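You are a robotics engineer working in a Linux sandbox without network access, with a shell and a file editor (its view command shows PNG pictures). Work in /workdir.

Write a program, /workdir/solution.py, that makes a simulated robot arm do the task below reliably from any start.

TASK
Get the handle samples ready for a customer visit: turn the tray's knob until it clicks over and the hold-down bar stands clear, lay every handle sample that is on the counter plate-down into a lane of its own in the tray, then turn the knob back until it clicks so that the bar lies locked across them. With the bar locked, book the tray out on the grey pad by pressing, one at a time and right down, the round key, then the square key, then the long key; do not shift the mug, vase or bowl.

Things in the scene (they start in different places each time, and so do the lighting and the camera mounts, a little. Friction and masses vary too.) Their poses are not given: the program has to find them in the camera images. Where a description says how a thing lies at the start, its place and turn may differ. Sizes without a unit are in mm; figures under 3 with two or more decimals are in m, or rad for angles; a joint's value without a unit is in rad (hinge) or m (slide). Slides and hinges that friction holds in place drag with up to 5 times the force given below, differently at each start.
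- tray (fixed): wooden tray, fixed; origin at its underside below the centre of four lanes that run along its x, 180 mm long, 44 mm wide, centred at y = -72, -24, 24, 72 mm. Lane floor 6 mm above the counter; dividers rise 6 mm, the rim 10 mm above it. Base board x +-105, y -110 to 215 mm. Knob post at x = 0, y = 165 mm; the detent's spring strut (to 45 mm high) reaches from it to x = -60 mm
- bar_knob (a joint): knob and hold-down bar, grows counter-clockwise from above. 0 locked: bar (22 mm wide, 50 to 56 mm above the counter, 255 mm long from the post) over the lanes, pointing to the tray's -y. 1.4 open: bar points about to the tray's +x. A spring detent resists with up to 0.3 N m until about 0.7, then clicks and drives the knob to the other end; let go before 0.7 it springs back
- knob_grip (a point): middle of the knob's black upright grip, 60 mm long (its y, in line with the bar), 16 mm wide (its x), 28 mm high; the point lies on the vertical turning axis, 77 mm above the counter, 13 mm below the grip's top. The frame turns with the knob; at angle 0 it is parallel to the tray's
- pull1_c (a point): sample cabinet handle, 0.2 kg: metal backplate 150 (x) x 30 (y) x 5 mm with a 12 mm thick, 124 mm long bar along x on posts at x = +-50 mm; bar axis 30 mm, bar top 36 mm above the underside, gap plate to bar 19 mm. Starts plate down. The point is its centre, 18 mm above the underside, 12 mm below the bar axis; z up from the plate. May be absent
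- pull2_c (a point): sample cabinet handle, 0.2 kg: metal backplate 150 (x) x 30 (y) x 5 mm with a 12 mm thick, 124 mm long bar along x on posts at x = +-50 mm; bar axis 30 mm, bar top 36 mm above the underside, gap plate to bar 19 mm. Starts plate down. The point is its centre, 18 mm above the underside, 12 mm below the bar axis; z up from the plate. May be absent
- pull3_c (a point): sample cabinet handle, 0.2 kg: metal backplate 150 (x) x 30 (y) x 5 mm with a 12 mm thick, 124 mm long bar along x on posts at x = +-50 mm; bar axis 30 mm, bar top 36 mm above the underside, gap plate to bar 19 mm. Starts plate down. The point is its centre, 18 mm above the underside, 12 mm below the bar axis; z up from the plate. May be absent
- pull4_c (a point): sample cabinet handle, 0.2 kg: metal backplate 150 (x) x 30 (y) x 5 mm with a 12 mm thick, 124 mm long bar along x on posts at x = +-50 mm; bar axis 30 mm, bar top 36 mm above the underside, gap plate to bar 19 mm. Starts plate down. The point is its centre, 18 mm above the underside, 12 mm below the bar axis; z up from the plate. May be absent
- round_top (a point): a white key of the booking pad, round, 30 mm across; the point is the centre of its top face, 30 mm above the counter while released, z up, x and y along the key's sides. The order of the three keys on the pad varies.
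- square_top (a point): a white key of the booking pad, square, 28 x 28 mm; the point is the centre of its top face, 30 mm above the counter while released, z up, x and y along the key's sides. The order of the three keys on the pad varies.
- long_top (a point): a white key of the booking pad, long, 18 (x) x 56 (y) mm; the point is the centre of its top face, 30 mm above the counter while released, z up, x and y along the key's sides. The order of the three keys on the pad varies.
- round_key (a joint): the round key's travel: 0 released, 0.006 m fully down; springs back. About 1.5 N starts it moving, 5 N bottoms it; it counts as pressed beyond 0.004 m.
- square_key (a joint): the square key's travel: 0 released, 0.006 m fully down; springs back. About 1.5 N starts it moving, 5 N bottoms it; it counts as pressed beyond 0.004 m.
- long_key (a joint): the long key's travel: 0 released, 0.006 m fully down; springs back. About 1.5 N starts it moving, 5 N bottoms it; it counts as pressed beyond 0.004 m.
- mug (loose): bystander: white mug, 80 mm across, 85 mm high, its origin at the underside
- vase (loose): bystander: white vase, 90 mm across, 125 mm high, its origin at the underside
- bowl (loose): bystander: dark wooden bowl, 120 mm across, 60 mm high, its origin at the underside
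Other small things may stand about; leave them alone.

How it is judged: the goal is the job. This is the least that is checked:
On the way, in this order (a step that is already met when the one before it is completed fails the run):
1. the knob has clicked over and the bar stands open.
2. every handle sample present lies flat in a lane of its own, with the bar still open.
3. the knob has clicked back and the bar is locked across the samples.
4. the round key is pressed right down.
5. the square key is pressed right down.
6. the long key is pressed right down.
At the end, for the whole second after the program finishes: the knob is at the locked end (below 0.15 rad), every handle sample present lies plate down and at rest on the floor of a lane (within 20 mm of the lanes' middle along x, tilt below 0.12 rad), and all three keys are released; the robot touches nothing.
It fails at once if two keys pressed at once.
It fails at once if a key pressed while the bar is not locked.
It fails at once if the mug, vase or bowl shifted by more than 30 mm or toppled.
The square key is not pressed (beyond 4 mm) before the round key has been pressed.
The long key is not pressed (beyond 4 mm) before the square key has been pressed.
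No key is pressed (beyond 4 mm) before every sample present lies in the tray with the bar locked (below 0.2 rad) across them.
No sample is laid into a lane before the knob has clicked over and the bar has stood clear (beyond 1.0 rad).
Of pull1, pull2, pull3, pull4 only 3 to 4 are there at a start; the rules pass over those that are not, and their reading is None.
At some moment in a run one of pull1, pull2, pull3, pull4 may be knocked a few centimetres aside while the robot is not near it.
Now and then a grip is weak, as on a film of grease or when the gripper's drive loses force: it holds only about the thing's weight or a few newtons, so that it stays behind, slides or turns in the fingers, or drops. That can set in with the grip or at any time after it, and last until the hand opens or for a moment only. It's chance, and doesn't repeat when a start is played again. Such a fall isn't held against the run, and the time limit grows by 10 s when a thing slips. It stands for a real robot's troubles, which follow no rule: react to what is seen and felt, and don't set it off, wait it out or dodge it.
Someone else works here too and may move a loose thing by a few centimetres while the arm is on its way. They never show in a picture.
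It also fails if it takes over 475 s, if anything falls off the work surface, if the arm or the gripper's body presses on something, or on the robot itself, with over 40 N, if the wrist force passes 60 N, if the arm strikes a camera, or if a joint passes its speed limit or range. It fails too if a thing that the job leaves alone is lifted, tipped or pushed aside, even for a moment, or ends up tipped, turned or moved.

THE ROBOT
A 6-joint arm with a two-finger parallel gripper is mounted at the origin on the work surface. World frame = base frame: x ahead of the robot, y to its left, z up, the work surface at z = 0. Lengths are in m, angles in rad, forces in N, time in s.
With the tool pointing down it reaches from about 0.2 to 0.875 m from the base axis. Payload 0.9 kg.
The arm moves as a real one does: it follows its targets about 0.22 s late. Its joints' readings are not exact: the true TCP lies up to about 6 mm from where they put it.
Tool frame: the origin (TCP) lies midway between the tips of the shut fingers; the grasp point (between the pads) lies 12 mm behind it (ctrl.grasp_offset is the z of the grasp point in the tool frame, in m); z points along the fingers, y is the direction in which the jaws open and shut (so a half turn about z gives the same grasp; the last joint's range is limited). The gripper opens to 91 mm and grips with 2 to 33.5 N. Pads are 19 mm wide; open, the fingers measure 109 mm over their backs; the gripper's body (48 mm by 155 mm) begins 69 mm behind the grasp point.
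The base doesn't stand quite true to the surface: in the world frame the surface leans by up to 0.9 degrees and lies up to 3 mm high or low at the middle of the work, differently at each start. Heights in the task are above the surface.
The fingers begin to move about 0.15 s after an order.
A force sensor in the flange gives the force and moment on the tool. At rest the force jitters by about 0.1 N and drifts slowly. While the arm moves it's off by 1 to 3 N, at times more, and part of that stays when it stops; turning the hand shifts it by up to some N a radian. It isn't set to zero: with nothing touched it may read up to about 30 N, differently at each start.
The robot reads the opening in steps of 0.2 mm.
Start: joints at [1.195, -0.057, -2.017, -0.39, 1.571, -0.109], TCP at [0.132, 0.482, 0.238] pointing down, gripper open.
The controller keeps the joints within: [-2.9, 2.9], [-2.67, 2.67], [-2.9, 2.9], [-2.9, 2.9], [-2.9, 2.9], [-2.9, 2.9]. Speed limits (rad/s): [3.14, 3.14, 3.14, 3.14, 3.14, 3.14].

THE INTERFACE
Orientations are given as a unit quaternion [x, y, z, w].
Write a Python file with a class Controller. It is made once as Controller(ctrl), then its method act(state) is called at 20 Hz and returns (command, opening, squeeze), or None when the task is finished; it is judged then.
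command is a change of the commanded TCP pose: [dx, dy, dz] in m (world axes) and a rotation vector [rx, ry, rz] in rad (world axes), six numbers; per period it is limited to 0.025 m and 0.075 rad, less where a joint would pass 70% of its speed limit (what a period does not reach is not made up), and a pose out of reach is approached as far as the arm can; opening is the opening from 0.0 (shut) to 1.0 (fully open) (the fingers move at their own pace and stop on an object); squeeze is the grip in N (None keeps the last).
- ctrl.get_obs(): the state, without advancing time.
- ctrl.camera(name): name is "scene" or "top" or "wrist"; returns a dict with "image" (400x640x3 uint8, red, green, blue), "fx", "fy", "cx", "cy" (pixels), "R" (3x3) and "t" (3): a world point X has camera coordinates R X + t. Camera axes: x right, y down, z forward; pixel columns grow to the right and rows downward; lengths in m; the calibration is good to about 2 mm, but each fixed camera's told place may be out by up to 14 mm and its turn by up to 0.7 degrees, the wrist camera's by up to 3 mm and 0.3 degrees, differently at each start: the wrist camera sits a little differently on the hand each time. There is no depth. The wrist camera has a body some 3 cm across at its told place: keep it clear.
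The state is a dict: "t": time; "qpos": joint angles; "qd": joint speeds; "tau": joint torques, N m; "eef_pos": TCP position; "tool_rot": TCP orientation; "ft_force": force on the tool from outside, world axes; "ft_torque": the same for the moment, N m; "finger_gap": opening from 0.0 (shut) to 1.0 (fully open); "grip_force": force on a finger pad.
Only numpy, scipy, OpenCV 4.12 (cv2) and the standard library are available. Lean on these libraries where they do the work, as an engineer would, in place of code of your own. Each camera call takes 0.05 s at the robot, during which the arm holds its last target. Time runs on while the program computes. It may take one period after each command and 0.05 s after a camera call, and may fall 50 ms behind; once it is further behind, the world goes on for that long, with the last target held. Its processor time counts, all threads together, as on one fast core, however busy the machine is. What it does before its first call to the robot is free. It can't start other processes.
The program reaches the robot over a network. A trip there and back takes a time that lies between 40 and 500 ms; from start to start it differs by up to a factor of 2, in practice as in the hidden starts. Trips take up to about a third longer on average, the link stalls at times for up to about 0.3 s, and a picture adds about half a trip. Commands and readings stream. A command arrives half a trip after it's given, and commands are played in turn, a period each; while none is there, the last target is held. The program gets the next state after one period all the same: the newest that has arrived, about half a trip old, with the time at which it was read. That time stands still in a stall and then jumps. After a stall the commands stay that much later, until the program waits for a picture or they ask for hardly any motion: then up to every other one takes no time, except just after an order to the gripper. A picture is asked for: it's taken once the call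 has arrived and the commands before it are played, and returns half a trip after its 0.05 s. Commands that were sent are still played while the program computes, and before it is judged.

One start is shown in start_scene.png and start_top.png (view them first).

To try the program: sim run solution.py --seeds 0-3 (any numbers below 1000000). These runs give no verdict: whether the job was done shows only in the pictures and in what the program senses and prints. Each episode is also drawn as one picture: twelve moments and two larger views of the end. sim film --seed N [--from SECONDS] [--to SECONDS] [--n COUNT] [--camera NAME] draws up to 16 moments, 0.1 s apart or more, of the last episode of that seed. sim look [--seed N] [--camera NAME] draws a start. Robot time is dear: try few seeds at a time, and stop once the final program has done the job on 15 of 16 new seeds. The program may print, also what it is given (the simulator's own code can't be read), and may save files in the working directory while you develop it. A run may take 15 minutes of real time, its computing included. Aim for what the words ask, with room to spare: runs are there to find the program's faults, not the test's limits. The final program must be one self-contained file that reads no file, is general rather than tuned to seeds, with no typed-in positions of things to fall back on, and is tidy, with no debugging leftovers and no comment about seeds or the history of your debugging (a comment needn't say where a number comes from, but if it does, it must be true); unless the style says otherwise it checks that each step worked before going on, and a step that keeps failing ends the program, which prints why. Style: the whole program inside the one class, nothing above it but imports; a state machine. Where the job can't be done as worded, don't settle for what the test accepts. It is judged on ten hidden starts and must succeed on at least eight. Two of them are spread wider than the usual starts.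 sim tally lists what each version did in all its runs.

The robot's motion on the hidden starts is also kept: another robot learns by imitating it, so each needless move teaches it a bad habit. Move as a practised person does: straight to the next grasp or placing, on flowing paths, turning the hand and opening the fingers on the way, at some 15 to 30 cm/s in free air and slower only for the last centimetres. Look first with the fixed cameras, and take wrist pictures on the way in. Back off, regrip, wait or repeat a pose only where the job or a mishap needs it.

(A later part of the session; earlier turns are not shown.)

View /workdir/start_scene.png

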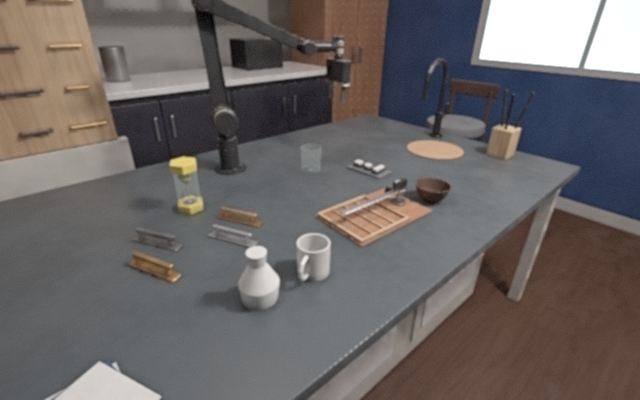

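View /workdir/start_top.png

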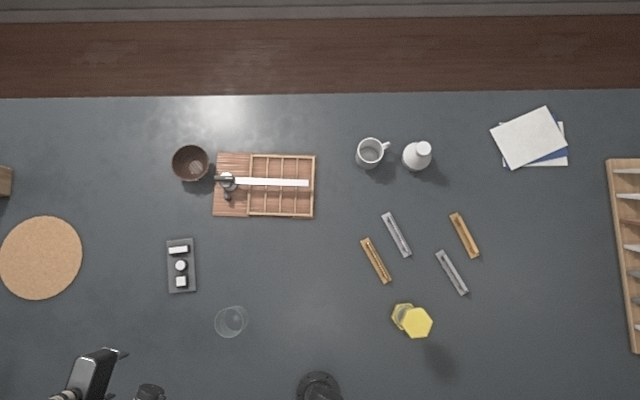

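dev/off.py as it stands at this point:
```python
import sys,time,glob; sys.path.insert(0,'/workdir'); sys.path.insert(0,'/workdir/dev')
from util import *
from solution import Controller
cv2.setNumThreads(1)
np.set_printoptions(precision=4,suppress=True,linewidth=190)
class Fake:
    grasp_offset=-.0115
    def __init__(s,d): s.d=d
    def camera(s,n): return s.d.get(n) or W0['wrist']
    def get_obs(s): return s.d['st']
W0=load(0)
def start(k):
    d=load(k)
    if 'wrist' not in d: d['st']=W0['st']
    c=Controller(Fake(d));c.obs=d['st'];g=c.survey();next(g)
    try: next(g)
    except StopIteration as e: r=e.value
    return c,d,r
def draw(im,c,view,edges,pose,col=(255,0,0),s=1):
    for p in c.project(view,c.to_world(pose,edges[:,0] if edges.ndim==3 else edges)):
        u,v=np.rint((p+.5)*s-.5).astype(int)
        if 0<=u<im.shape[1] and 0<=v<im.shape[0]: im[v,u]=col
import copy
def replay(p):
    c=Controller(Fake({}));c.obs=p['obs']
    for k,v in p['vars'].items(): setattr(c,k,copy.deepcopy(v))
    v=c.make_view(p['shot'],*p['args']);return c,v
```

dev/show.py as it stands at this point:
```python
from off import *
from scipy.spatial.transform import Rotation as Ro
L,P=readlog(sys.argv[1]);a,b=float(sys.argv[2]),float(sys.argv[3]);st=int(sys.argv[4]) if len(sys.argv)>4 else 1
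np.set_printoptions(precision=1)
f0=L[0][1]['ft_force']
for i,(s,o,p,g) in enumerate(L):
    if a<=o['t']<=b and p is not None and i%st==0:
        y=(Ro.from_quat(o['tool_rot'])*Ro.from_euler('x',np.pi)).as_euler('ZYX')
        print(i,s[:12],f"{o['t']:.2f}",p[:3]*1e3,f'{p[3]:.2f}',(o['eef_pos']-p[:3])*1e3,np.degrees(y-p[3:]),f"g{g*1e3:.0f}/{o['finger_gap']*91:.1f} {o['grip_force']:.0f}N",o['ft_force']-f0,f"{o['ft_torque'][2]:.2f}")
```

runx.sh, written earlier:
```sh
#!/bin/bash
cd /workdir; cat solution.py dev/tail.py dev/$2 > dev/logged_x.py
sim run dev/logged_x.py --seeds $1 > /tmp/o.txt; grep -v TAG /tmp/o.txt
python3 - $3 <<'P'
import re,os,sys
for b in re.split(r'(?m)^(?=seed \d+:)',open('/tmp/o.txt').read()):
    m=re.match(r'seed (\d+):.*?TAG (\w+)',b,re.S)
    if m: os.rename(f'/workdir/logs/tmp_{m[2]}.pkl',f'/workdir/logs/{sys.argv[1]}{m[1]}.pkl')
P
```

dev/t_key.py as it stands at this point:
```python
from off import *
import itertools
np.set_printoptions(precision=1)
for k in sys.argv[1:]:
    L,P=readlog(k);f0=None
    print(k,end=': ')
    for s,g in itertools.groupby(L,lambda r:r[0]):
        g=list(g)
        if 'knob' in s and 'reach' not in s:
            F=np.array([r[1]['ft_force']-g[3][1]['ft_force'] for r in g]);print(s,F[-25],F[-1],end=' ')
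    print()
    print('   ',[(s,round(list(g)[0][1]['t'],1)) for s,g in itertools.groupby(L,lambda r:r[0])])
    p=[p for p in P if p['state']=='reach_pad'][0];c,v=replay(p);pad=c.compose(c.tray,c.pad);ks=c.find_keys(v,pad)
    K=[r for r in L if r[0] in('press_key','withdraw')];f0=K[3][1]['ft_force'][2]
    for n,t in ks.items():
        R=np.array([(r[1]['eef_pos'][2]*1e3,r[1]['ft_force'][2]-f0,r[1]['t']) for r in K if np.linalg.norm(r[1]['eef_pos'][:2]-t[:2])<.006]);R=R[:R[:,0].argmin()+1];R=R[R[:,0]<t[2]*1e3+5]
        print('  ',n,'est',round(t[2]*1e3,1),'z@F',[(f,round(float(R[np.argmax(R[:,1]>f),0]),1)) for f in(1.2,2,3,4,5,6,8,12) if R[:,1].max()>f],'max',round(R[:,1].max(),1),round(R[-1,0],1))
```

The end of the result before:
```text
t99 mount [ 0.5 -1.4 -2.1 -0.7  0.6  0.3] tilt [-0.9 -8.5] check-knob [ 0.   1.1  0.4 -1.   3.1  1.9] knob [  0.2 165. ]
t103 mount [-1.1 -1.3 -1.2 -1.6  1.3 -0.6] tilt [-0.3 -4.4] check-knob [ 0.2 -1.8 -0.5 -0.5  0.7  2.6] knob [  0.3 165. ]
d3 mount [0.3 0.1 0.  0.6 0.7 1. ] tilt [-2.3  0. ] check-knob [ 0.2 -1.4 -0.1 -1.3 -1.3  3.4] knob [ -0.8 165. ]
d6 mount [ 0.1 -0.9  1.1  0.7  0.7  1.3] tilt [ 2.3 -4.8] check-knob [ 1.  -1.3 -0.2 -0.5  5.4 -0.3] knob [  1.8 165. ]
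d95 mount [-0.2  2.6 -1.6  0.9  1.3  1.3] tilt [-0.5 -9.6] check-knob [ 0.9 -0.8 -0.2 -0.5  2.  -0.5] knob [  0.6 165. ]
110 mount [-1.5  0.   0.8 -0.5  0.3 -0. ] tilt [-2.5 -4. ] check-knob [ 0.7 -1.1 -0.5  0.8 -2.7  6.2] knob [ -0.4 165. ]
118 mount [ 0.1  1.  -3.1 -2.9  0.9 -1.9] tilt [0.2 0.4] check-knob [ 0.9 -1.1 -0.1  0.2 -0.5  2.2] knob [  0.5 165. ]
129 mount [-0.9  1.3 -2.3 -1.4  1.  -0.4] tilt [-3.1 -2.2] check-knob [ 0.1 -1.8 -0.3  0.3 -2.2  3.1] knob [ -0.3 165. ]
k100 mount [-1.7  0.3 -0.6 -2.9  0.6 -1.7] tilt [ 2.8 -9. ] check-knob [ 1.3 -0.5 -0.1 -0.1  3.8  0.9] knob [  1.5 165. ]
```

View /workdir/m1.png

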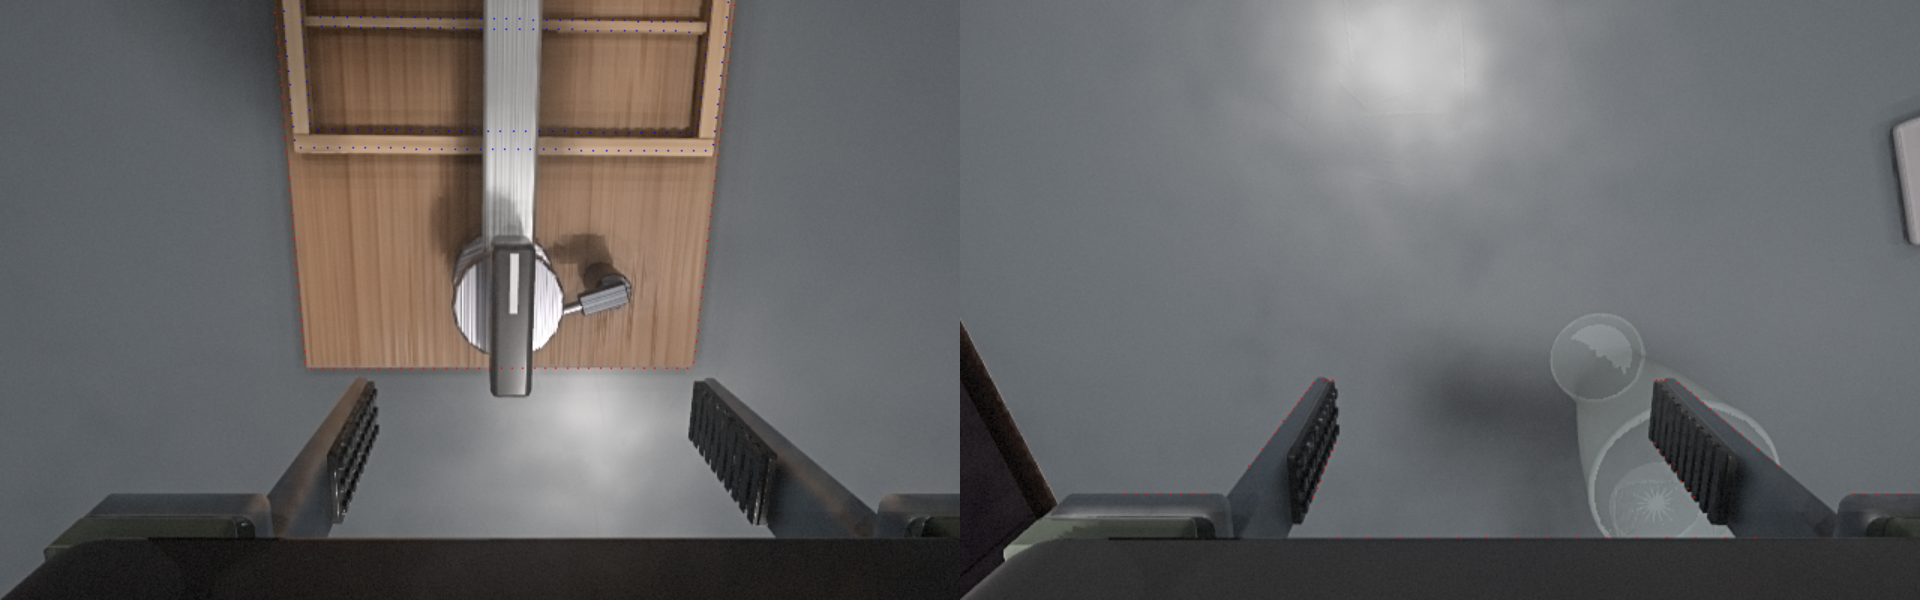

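```bash
cd /workdir && sim run solution.py --seeds 1000-1003
```

```text
seed 1000: ran (62.38 s, 1.41 s of it while the program computed)
  peaks (forces smoothed over 0.04 s; joint_speed as a share of its limit): {'wrist_N': 32.93, 'joint_speed': 0.46}; upsets: ['pull1 was moved 30 mm at 12.1 s', 'pull1 knocked at 53.9 s']
  printed:
    The samples are locked in the tray and the tray is booked out.
seed 1001: ran (61.99 s, 1.79 s of it while the program computed)
  peaks (forces smoothed over 0.04 s; joint_speed as a share of its limit): {'wrist_N': 24.45, 'joint_speed': 0.47}; upsets: ['pull2 was moved 31 mm at 12.8 s', 'pull3 knocked at 54.1 s']
  printed:
    32.1 s: sample 3 slipped from the fingers; trying again.
    37.3 s: sample 3 slipped from the fingers; trying again.
    The samples are locked in the tray and the tray is booked out.
seed 1002: ran (53.98 s, 1.37 s of it while the program computed)
  peaks (forces smoothed over 0.04 s; joint_speed as a share of its limit): {'wrist_N': 11.74, 'joint_speed': 0.45}; upsets: ['pull1 knocked at 46.8 s']
  printed:
    The samples are locked in the tray and the tray is booked out.
seed 1003: ran (45.8 s, 1.24 s of it while the program computed)
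  peaks (forces smoothed over 0.04 s; joint_speed as a share of its limit): {'wrist_N': 29.5, 'joint_speed': 0.48}; upsets: ['pull2 knocked at 9.8 s', 'pull1 was moved 34 mm at 11.1 s']
  printed:
    The samples are locked in the tray and the tray is booked out.
seed 1000 drawn, picture: /workdir/pics/film_173_1000.png
seed 1001 drawn, picture: /workdir/pics/film_173_1001.png
seed 1002 drawn, picture: /workdir/pics/film_173_1002.png
seed 1003 drawn, picture: /workdir/pics/film_173_1003.png
4 run
```

```bash
cd /workdir && cat > dev/ends.py <<'P'
import cv2,sys,glob,numpy as np
out=[]
for k in sys.argv[1:]:
    f=sorted(glob.glob(f'/workdir/pics/film_*_{k}.png'))[-1];im=cv2.imread(f)[675:]
    top=cv2.resize(im[100:370,700:1100],None,fx=1.667,fy=1.667,interpolation=cv2.INTER_CUBIC)[:450,:666]
    o=np.hstack([im[:450,150:450],top]);cv2.putText(o,k,(5,440),0,1,(0,255,255),2);out.append(o)
while len(out)%2: out.append(0*out[0])
cv2.imwrite('/workdir/m1.png',np.vstack([np.hstack(out[i:i+2]) for i in range(0,len(out),2)]))
P
python3 dev/ends.py 1000 1001 1002 1003; sim film --seed 1001 --from 31 --to 42 --n 16 --camera wrist
```

View /workdir/m1.png

```text
picture: /workdir/pics/part_4_1001.png
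```

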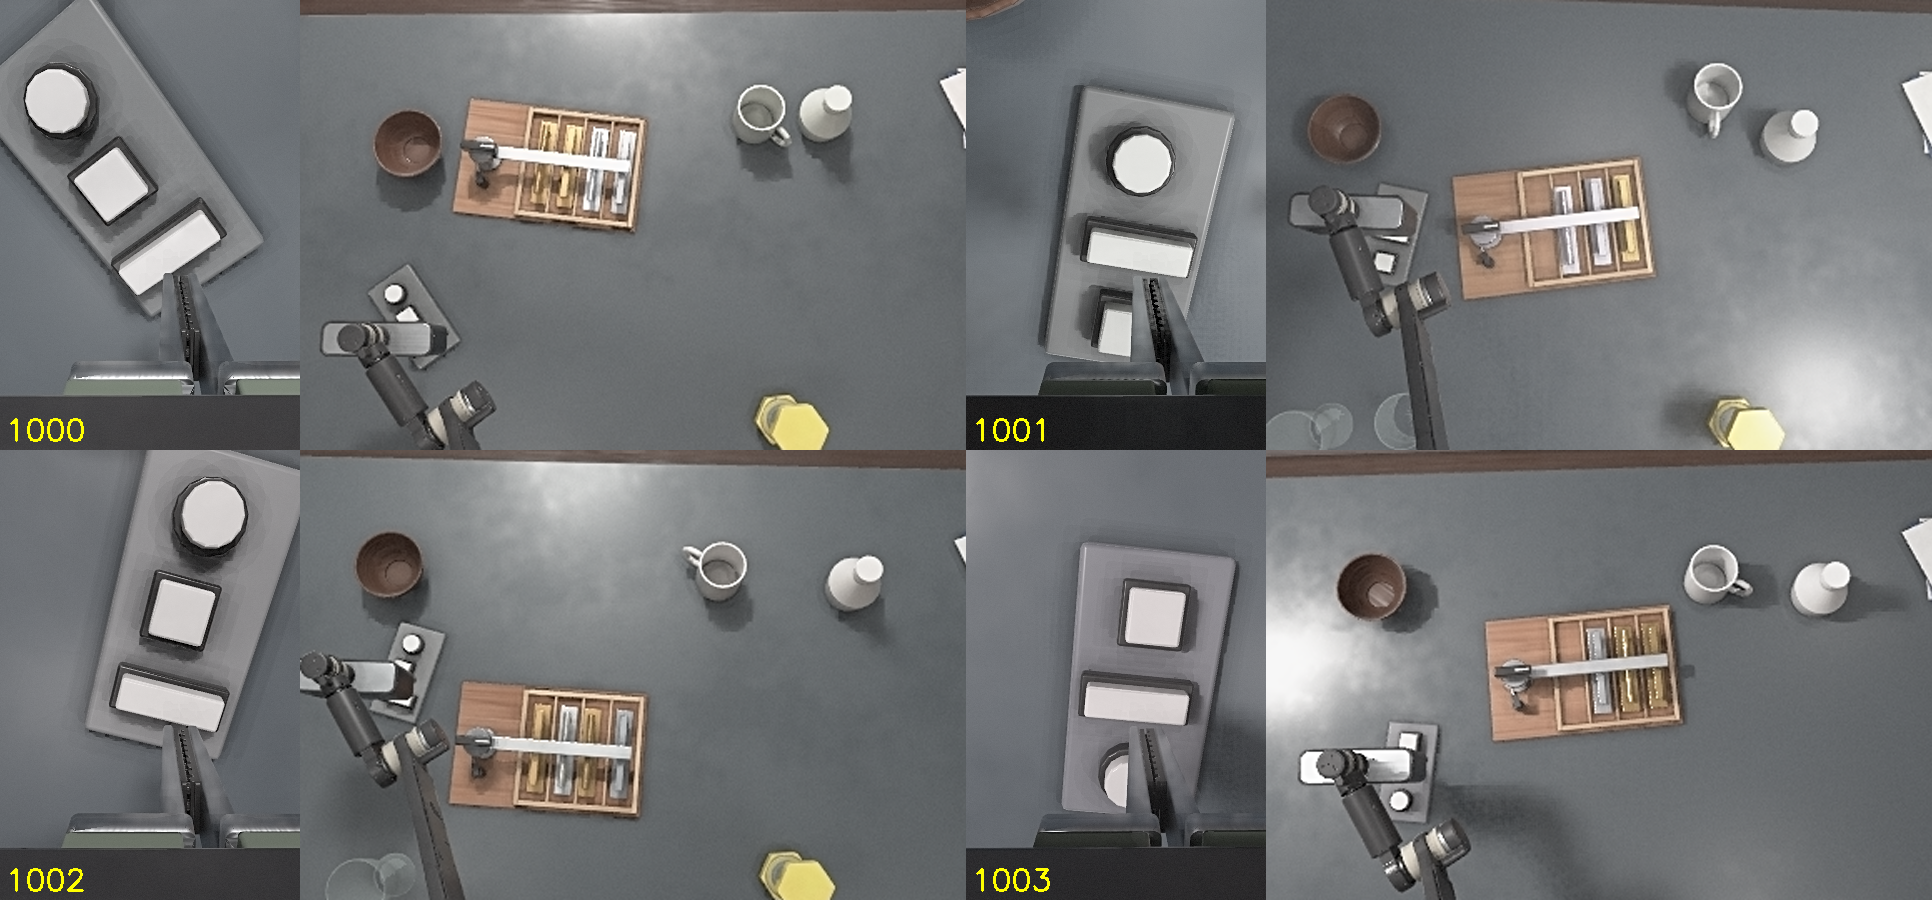

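View /workdir/pics/part_4_1001.png

```bash
cd /workdir && python3 - <<'P'
import cv2,numpy as np
o=[]
for f,(x,y) in (('173_1000',(865,200)),('173_1001',(890,235)),('173_1002',(865,280)),('159_129',(870,270))):
    im=cv2.imread(f'pics/film_{f}.png')[675:];o.append(cv2.resize(im[y-55:y+55,x-60:x+60],None,fx=4,fy=4,interpolation=cv2.INTER_CUBIC))
cv2.imwrite('m2.png',np.hstack(o))
P
```

View /workdir/m2.png

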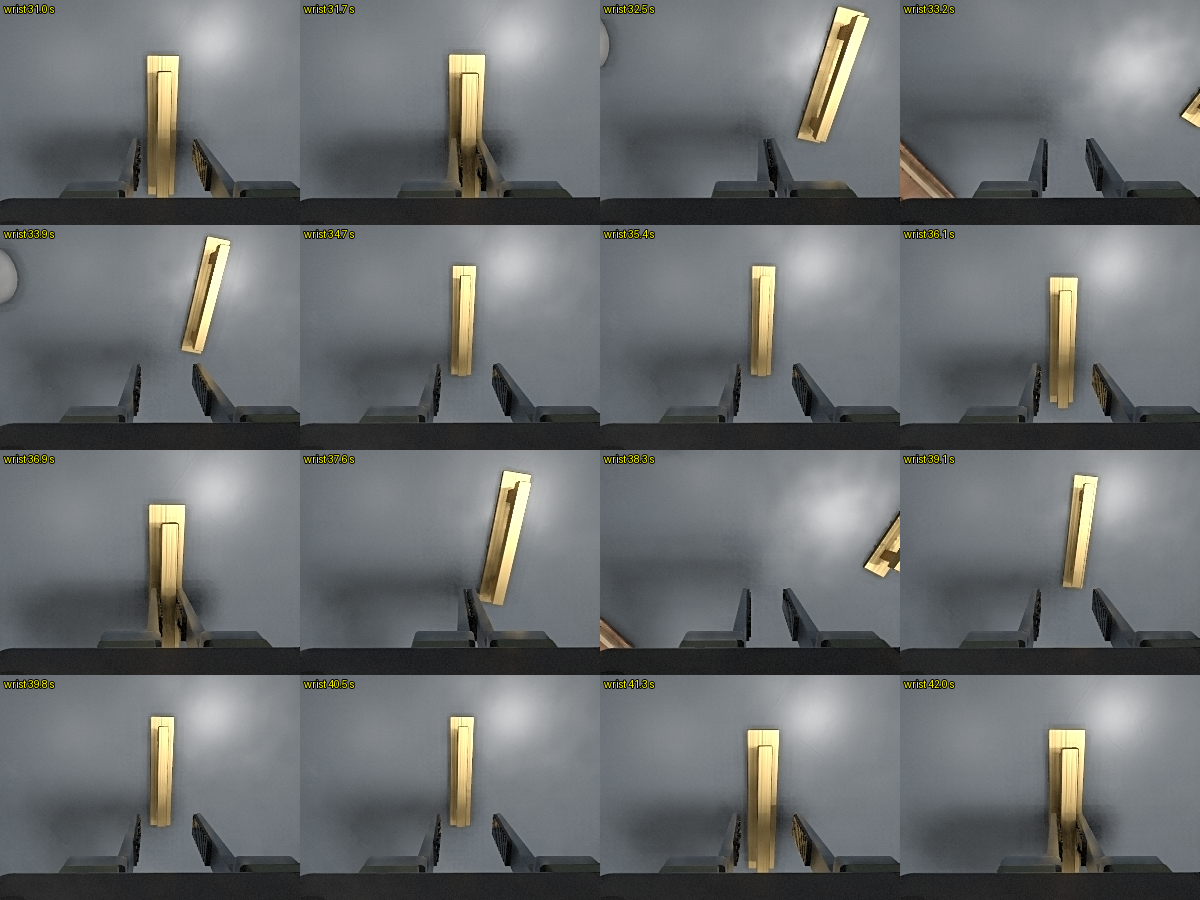

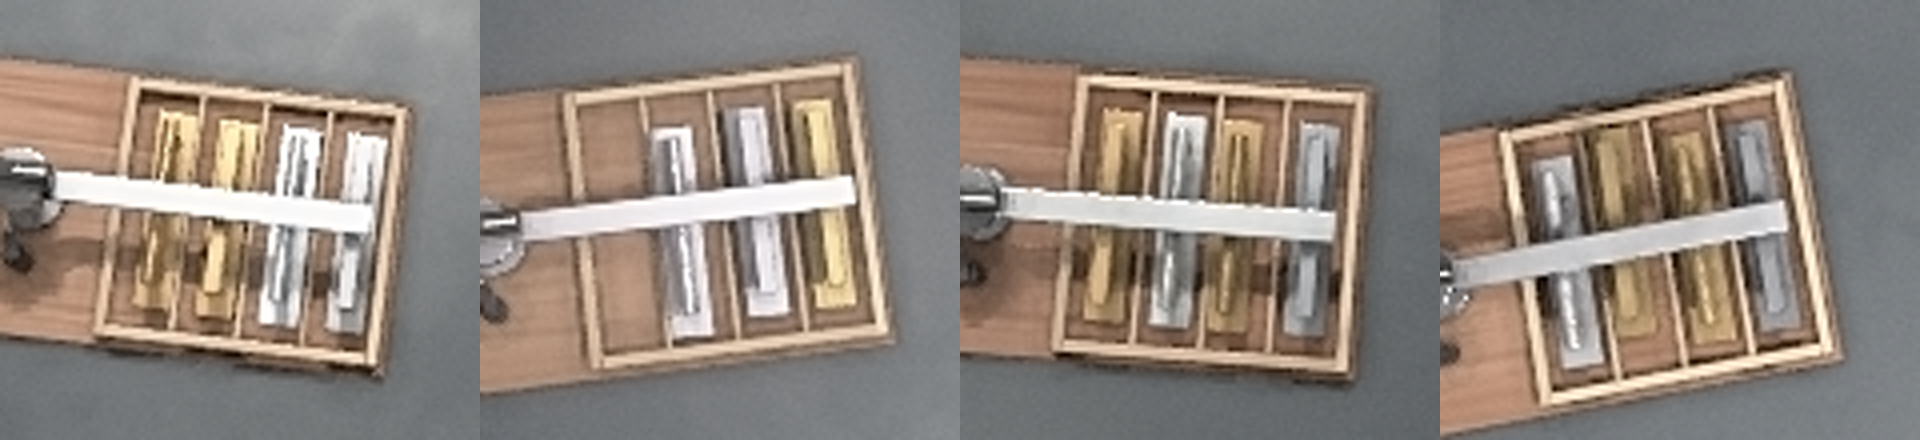

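```bash
cd /workdir && cat > dev/tail_keys.py <<'P'

Base2=Controller
class Controller(Base2):
    def turn_knob(s):
        return "reach_pad"
        yield
P
cd dev; python3 - <<'P'
from off import *
R=[]
for k in range(140):
    c,d,r=start(k);pad=c.compose(c.tray,c.pad);R.append((round(float(np.hypot(*pad[:2])),2),k))
print(sorted(R)[:6])
P
cd ..; dev/runx.sh 1000,1003 tail_keys.py y; cd dev; sed -i "s/if 'knob' in s and 'reach' not in s:/if 'knob' in s and 'reach' not in s and len(g)>30:/" t_key.py; python3 t_key.py y1000 y1003 | grep est; python3 show.py y1000 8.5 16 2 | cut -c1-140
```

```text
[(0.44, 81), (0.47, 125), (0.48, 29), (0.48, 53), (0.49, 115), (0.51, 108)]
seed 1000: ran (20.32 s, 0.82 s of it while the program computed)
  peaks (forces smoothed over 0.04 s; joint_speed as a share of its limit): {'wrist_N': 22.31, 'joint_speed': 0.24}
  printed:
    The samples are locked in the tray and the tray is booked out.
seed 1003: ran (15.98 s, 0.84 s of it while the program computed)
  peaks (forces smoothed over 0.04 s; joint_speed as a share of its limit): {'wrist_N': 29.57, 'joint_speed': 0.25}; upsets: ['pull2 knocked at 9.8 s']
  printed:
    The samples are locked in the tray and the tray is booked out.
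seed 1000 drawn, picture: /workdir/pics/film_175_1000.png
seed 1003 drawn, picture: /workdir/pics/film_175_1003.png
2 run
   round est 28.5 z@F [(1.2, 24.3), (2, 22.1), (3, 21.5), (4, 20.5), (5, 18.4), (6, 18.4), (8, 18.3), (12, 18.2)] max 16.9 18.1
   square est 28.5 z@F [(1.2, 23.3), (2, 23.3), (3, 21.6), (4, 19.6), (5, 18.3), (6, 18.3), (8, 18.2), (12, 18.1)] max 13.0 18.1
   long est 28.5 z@F [(1.2, 22.7), (2, 22.7), (3, 20.8), (4, 19.5), (5, 18.1), (6, 18.1), (8, 18.1), (12, 18.0)] max 15.5 17.9
   round est 35.9 z@F [(1.2, 36.6), (2, 34.0), (3, 34.0), (4, 31.1), (5, 30.0), (6, 29.1), (8, 29.1), (12, 29.1)] max 15.3 29.0
   square est 35.9 z@F [(1.2, 34.6), (2, 33.0), (3, 31.0), (4, 31.0), (5, 28.9), (6, 28.9), (8, 28.9), (12, 28.9)] max 21.5 28.8
   long est 35.9 z@F [(1.2, 34.1), (2, 30.4), (3, 30.4), (4, 30.4), (5, 29.5), (6, 29.1), (8, 29.1), (12, 29.0)] max 13.2 29.0
102 reach_pad 8.56 [483.8 303.9 134.1] -0.67 [147.5 -48.3   0.3] [-43.3  -0.   -0. ] g42/42.0 0N [-4.9 -3.2  0.2] 0.25
104 reach_pad 8.64 [465.5 309.9 134. ] -0.57 [152.2 -49.6   0.4] [-44.6   0.   -0. ] g42/42.0 0N [-6.4 -1.9  0.3] 0.24
106 reach_pad 8.72 [447.2 315.9 133.9] -0.48 [158.  -51.5   0.5] [-46.3   0.   -0. ] g42/42.0 0N [-6.1 -2.8 -1.4] 0.24
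108 reach_pad 8.82 [428.9 321.9 133.8] -0.38 [157.5 -51.2   0.6] [-46.3   0.   -0. ] g42/42.0 0N [-6.9 -2.4  0.5] 0.24
110 reach_pad 8.93 [410.6 327.8 133.7] -0.29 [157.8 -51.2   0.7] [-46.4   0.   -0. ] g42/42.0 0N [-6.5 -4.5  0.5] 0.23
112 reach_pad 9.02 [392.3 333.8 133.6] -0.20 [159.5 -51.7   0.7] [-46.9   0.   -0. ] g42/42.0 0N [-6.7 -3.3  0.2] 0.23
114 reach_pad 9.12 [377.1 338.8 133.6] -0.12 [156.5 -50.6   0.8] [-45.9   0.    0. ] g42/42.0 0N [-5.3 -3.5  2. ] 0.21
116 reach_pad 9.19 [367.4 342.  133.5] -0.07 [153.4 -49.3   0.8] [-45.   0.   0.] g42/42.0 0N [-5.1 -3.4 -0.6] 0.23
118 reach_pad 9.29 [362.4 343.6 133.5] -0.04 [142.6 -46.1   0.8] [-41.8   0.    0. ] g42/42.0 0N [-3.9 -4.7 -1.9] 0.19
120 reach_pad 9.41 [358.4 344.9 133.5] -0.02 [127.6 -41.    0.7] [-37.4   0.    0. ] g42/42.0 0N [-5.  -4.7  0.6] 0.21
122 reach_pad 9.51 [355.3 346.  133.5] -0.01 [116.3 -37.    0.7] [-34.1   0.    0. ] g42/42.0 0N [-4.6 -3.5 -0.9] 0.18
124 reach_pad 9.55 [354.2 346.3 133.5] 0.00 [111.4 -35.8   0.7] [-32.6   0.    0. ] g42/42.0 0N [-3.2 -3.8  0.3] 0.17
126 press_key 9.65 [355.4 346.8 132.3] 0.00 [ 94.2 -31.1   1.8] [-27.9  -0.    0. ] g0/42.0 0N [-3.2 -4.   0.3] 0.16
128 press_key 10.68 [360.2 349.1 127.3] 0.00 [-4.5 -3.9  6.2] [-0.2 -0.  -0. ] g0/42.0 0N [-2.2 -3.7 -0.2] 0.09
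130 press_key 10.93 [370.7 354.  116.4] 0.00 [-16.   -8.1  17. ] [-0.1 -0.  -0. ] g0/42.0 0N [-2.1 -3.8  0.1] 0.09
132 press_key 11.03 [386.4 361.4 100.1] 0.00 [-32.  -15.3  33.3] [-0. -0. -0.] g0/42.0 0N [-2.3 -3.7  0.2] 0.08
134 press_key 11.12 [403.8 369.6  81.2] 0.00 [-49.4 -23.4  52.3] [-0. -0. -0.] g0/42.0 0N [-2.3 -3.8 -0.1] 0.09
136 press_key 11.22 [419.5 377.   61.7] 0.00 [-65.2 -30.7  71.8] [-0. -0. -0.] g0/42.0 0N [-2.4 -3.7  0.2] 0.08
138 press_key 11.29 [429.7 381.8  45.8] 0.00 [-75.4 -35.5  87.7] [ 0. -0. -0.] g0/42.0 0N [-2.  -3.6  0.2] 0.07
140 press_key 11.39 [433.9 383.7  35.3] 0.00 [-79.3 -37.3  98.2] [ 0.  -0.1  0. ] g0/42.0 0N [-2.4 -3.7  0.4] 0.08
142 press_key 11.50 [434.5 384.   29.1] 0.00 [-78.6 -36.6 101.5] [ 0.1  0.  -0. ] g0/31.6 0N [-2.9 -3.7  0.8] 0.08
144 press_key 11.60 [434.5 384.   23.1] 0.00 [-73.1 -33.2 101.9] [ 0.1 -0.   0. ] g0/17.4 0N [-3.2 -3.6  0.9] 0.09
146 press_key 11.72 [434.5 384.   20. ] 0.00 [-62.3 -27.3  93.6] [0.2 0.  0. ] g0/2.7 0N [-1.9 -4.  -0.1] 0.08
148 press_key 11.82 [434.5 384.   20. ] 0.00 [-50.1 -21.7  81.3] [0.2 0.  0. ] g0/0.5 0N [-2.9 -2.6  1. ] 0.08
150 press_key 11.91 [434.5 384.   20. ] 0.00 [-36.6 -16.   67.2] [0.1 0.  0. ] g0/0.5 0N [-2.1 -3.8  1.4] 0.08
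152 press_key 12.01 [434.5 384.   20. ] 0.00 [-22.7  -9.9  50.3] [ 0.1  0.  -0. ] g0/0.5 0N [-1.7 -3.9  0.7] 0.08
154 press_key 12.11 [434.5 384.   20. ] 0.00 [-12.4  -5.2  34.6] [ 0.1  0.1 -0. ] g0/0.5 0N [-1.9 -4.3 -0.4] 0.08
156 press_key 12.21 [434.5 384.   20. ] 0.00 [-6.3 -2.4 22.5] [ 0.1  0.1 -0. ] g0/0.5 0N [-3.  -4.2 -0.1] 0.08
158 press_key 12.32 [434.5 384.   20. ] 0.00 [-2.7 -0.8 12.5] [ 0.  0. -0.] g0/0.5 0N [-2.4 -3.2 -0.1] 0.08
160 press_key 12.43 [434.5 384.   20. ] 0.00 [-1.4 -0.3  6.4] [ 0.  0. -0.] g0/0.5 0N [-2.9 -3.1 -0.3] 0.08
162 press_key 12.53 [434.5 384.   19.7] 0.00 [-0.8 -0.1  3.3] [-0.1  0.  -0. ] g0/0.5 1N [-4.3 -4.8  1.9] 0.02
164 press_key 12.62 [434.5 384.   19.4] 0.00 [-0.5  0.1  2.2] [-0.1  0.   0. ] g0/0.5 2N [-4.5 -5.1  3.4] 0.07
166 press_key 12.65 [434.5 384.   19.1] 0.00 [-0.4  0.1  2.3] [-0.1  0.   0. ] g0/0.5 2N [-4.8 -4.9  3.9] 0.06
168 press_key 12.74 [434.5 384.   18.8] 0.00 [-0.3  0.2  2.1] [-0. -0.  0.] g0/0.5 2N [-4.8 -5.3  3.5] 0.07
170 press_key 12.84 [434.5 384.   18.5] 0.00 [-0.3  0.2  2. ] [-0. -0.  0.] g0/0.5 2N [-5.  -5.8  4.1] 0.08
172 press_key 13.03 [434.5 384.   18.2] 0.00 [-0.3  0.2  2. ] [ 0. -0.  0.] g0/0.5 2N [-5.  -6.   4.3] 0.07
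174 press_key 13.10 [434.5 384.   17.9] 0.00 [-0.2  0.2  2.2] [ 0. -0.  0.] g0/0.5 2N [-5.2 -5.8  4.4] 0.07
176 press_key 13.20 [434.5 384.   17.6] 0.00 [-0.2  0.2  2.4] [0. 0. 0.] g0/0.5 2N [-5.3 -5.7  4.2] 0.07
178 press_key 13.23 [434.5 384.   17.3] 0.00 [-0.2  0.2  2.6] [0. 0. 0.] g0/0.5 2N [-5.4 -6.   4.1] 0.07
180 press_key 13.32 [434.5 384.   17. ] 0.00 [-0.2  0.2  2.7] [0. 0. 0.] g0/0.5 2N [-5.6 -5.8  4.4] 0.06
182 press_key 13.43 [434.5 384.   16.7] 0.00 [-0.2  0.2  2.8] [ 0.  0. -0.] g0/0.5 2N [-5.6 -6.   4.3] 0.06
184 press_key 13.51 [434.5 384.   16.4] 0.00 [-0.2  0.2  2.8] [ 0.  0. -0.] g0/0.5 2N [-5.8 -5.9  4.2] 0.05
186 press_key 13.61 [434.5 384.   16.1] 0.00 [-0.1  0.3  3. ] [ 0. -0.  0.] g0/0.5 2N [-5.9 -5.6  4.4] 0.05
188 press_key 13.82 [434.5 384.   15.8] 0.00 [-0.1  0.3  2.7] [ 0. -0.  0.] g0/0.5 3N [-6.8 -6.1  5.3] 0.04
190 press_key 13.93 [434.5 384.   15.5] 0.00 [-0.   0.3  2.9] [ 0. -0.  0.] g0/0.5 4N [-8.3 -6.9  6.9] 0.04
192 press_key 14.02 [434.5 384.   19.5] 0.00 [ 0.   0.4 -1.1] [ 0. -0.  0.] g0/0.5 4N [-9.1 -7.7  8.6] 0.04
194 press_key 14.12 [434.4 384.   31.1] 0.00 [  0.2   0.5 -12.8] [ 0. -0.  0.] g0/0.5 5N [-10.4  -8.9  10. ] 0.03
196 press_key 14.21 [429.4 380.9  44.8] 0.00 [  5.2   3.6 -26.6] [ 0.  -0.1  0. ] g0/0.5 6N [-11.5  -9.6  11.3] 0.03
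198 press_key 14.30 [416.7 373.   50.4] 0.00 [ 18.2  11.6 -32.1] [ 0.  -0.1  0.1] g0/0.5 6N [-10.8  -8.7  11.1] 0.04
200 press_key 14.43 [402.  364.   47.1] 0.00 [ 32.9  20.6 -28.9] [ 0.  -0.1  0.1] g0/0.5 7N [-12.3 -10.   13.3] 0.03
202 press_key 14.53 [395.3 359.9  36.2] 0.00 [ 39.6  24.8 -18.1] [ 0.  -0.1  0.1] g0/0.5 7N [-13.5 -10.9  15.2] 0.02
204 press_key 14.63 [394.4 359.3  28. ] 0.00 [40.5 25.4 -9.9] [ 0.  -0.1  0.1] g0/0.5 8N [-14.7 -12.1  16.5] 0.02
206 press_key 14.73 [394.4 359.3  22.1] 0.00 [40.5 25.4 -4. ] [ 0.  -0.2  0.1] g0/0.5 8N [-14.9 -12.1  16.6] 0.02
208 press_key 14.80 [394.4 359.3  17.3] 0.00 [40.4 25.3  1. ] [ 0.  -0.1  0.1] g0/0.5 4N [-8.8 -7.2  8.4] 0.03
210 press_key 14.90 [394.4 359.3  15.9] 0.00 [40.2 25.2  6.1] [0.  0.  0.1] g0/0.5 1N [-2.9 -3.   1.6] 0.08
212 press_key 15.03 [394.4 359.3  15.9] 0.00 [39.1 21.7 19. ] [-0.1 -0.1 -0.1] g0/0.5 0N [-2.4 -2.9 -0.8] 0.08
214 press_key 15.13 [394.4 359.3  15.9] 0.00 [31.9 16.9 27.4] [-0.1 -0.2  0. ] g0/0.5 0N [-2.9 -3.5 -0.3] 0.08
216 press_key 15.18 [394.4 359.3  15.9] 0.00 [27.4 14.1 29. ] [-0.1 -0.2 -0. ] g0/0.5 0N [-3.3 -4.   0.9] 0.09
218 press_key 15.28 [394.4 359.3  15.9] 0.00 [16.8  7.6 27.9] [-0.1 -0.1 -0. ] g0/0.5 0N [-2.4 -3.8 -0.4] 0.08
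220 press_key 15.40 [394.4 359.3  15.9] 0.00 [ 7.7  2.4 20.7] [-0.1 -0.1 -0. ] g0/0.5 0N [-2.5 -3.9  0.5] 0.09
222 press_key 15.50 [394.4 359.3  15.9] 0.00 [ 4.1  0.9 14.5] [-0.1 -0.1  0. ] g0/0.5 0N [-3.3 -3.4 -0.2] 0.09
224 press_key 15.62 [394.4 359.3  15.7] 0.00 [2.2 0.3 7.6] [ 0.  -0.1  0. ] g0/0.5 1N [-2.3 -4.7  2.2] 0.09
226 press_key 15.72 [394.4 359.3  15.4] 0.00 [2.2 0.3 5. ] [-0.1 -0.2  0.1] g0/0.5 2N [-2.2 -4.1  3.3] 0.07
228 press_key 15.81 [394.4 359.3  15.1] 0.00 [2.2 0.3 4. ] [-0.1 -0.3  0.1] g0/0.5 2N [-2.2 -5.2  4.7] 0.08
230 press_key 15.91 [394.4 359.3  14.8] 0.00 [2.2 0.3 3.5] [-0.1 -0.3  0.1] g0/0.5 3N [-1.4 -5.6  6.4] 0.08
232 press_key 15.96 [394.4 359.3  18.9] 0.00 [ 2.2  0.3 -0.6] [-0.1 -0.3  0.1] g0/0.5 4N [-2.2 -6.2  7.9] 0.08
```

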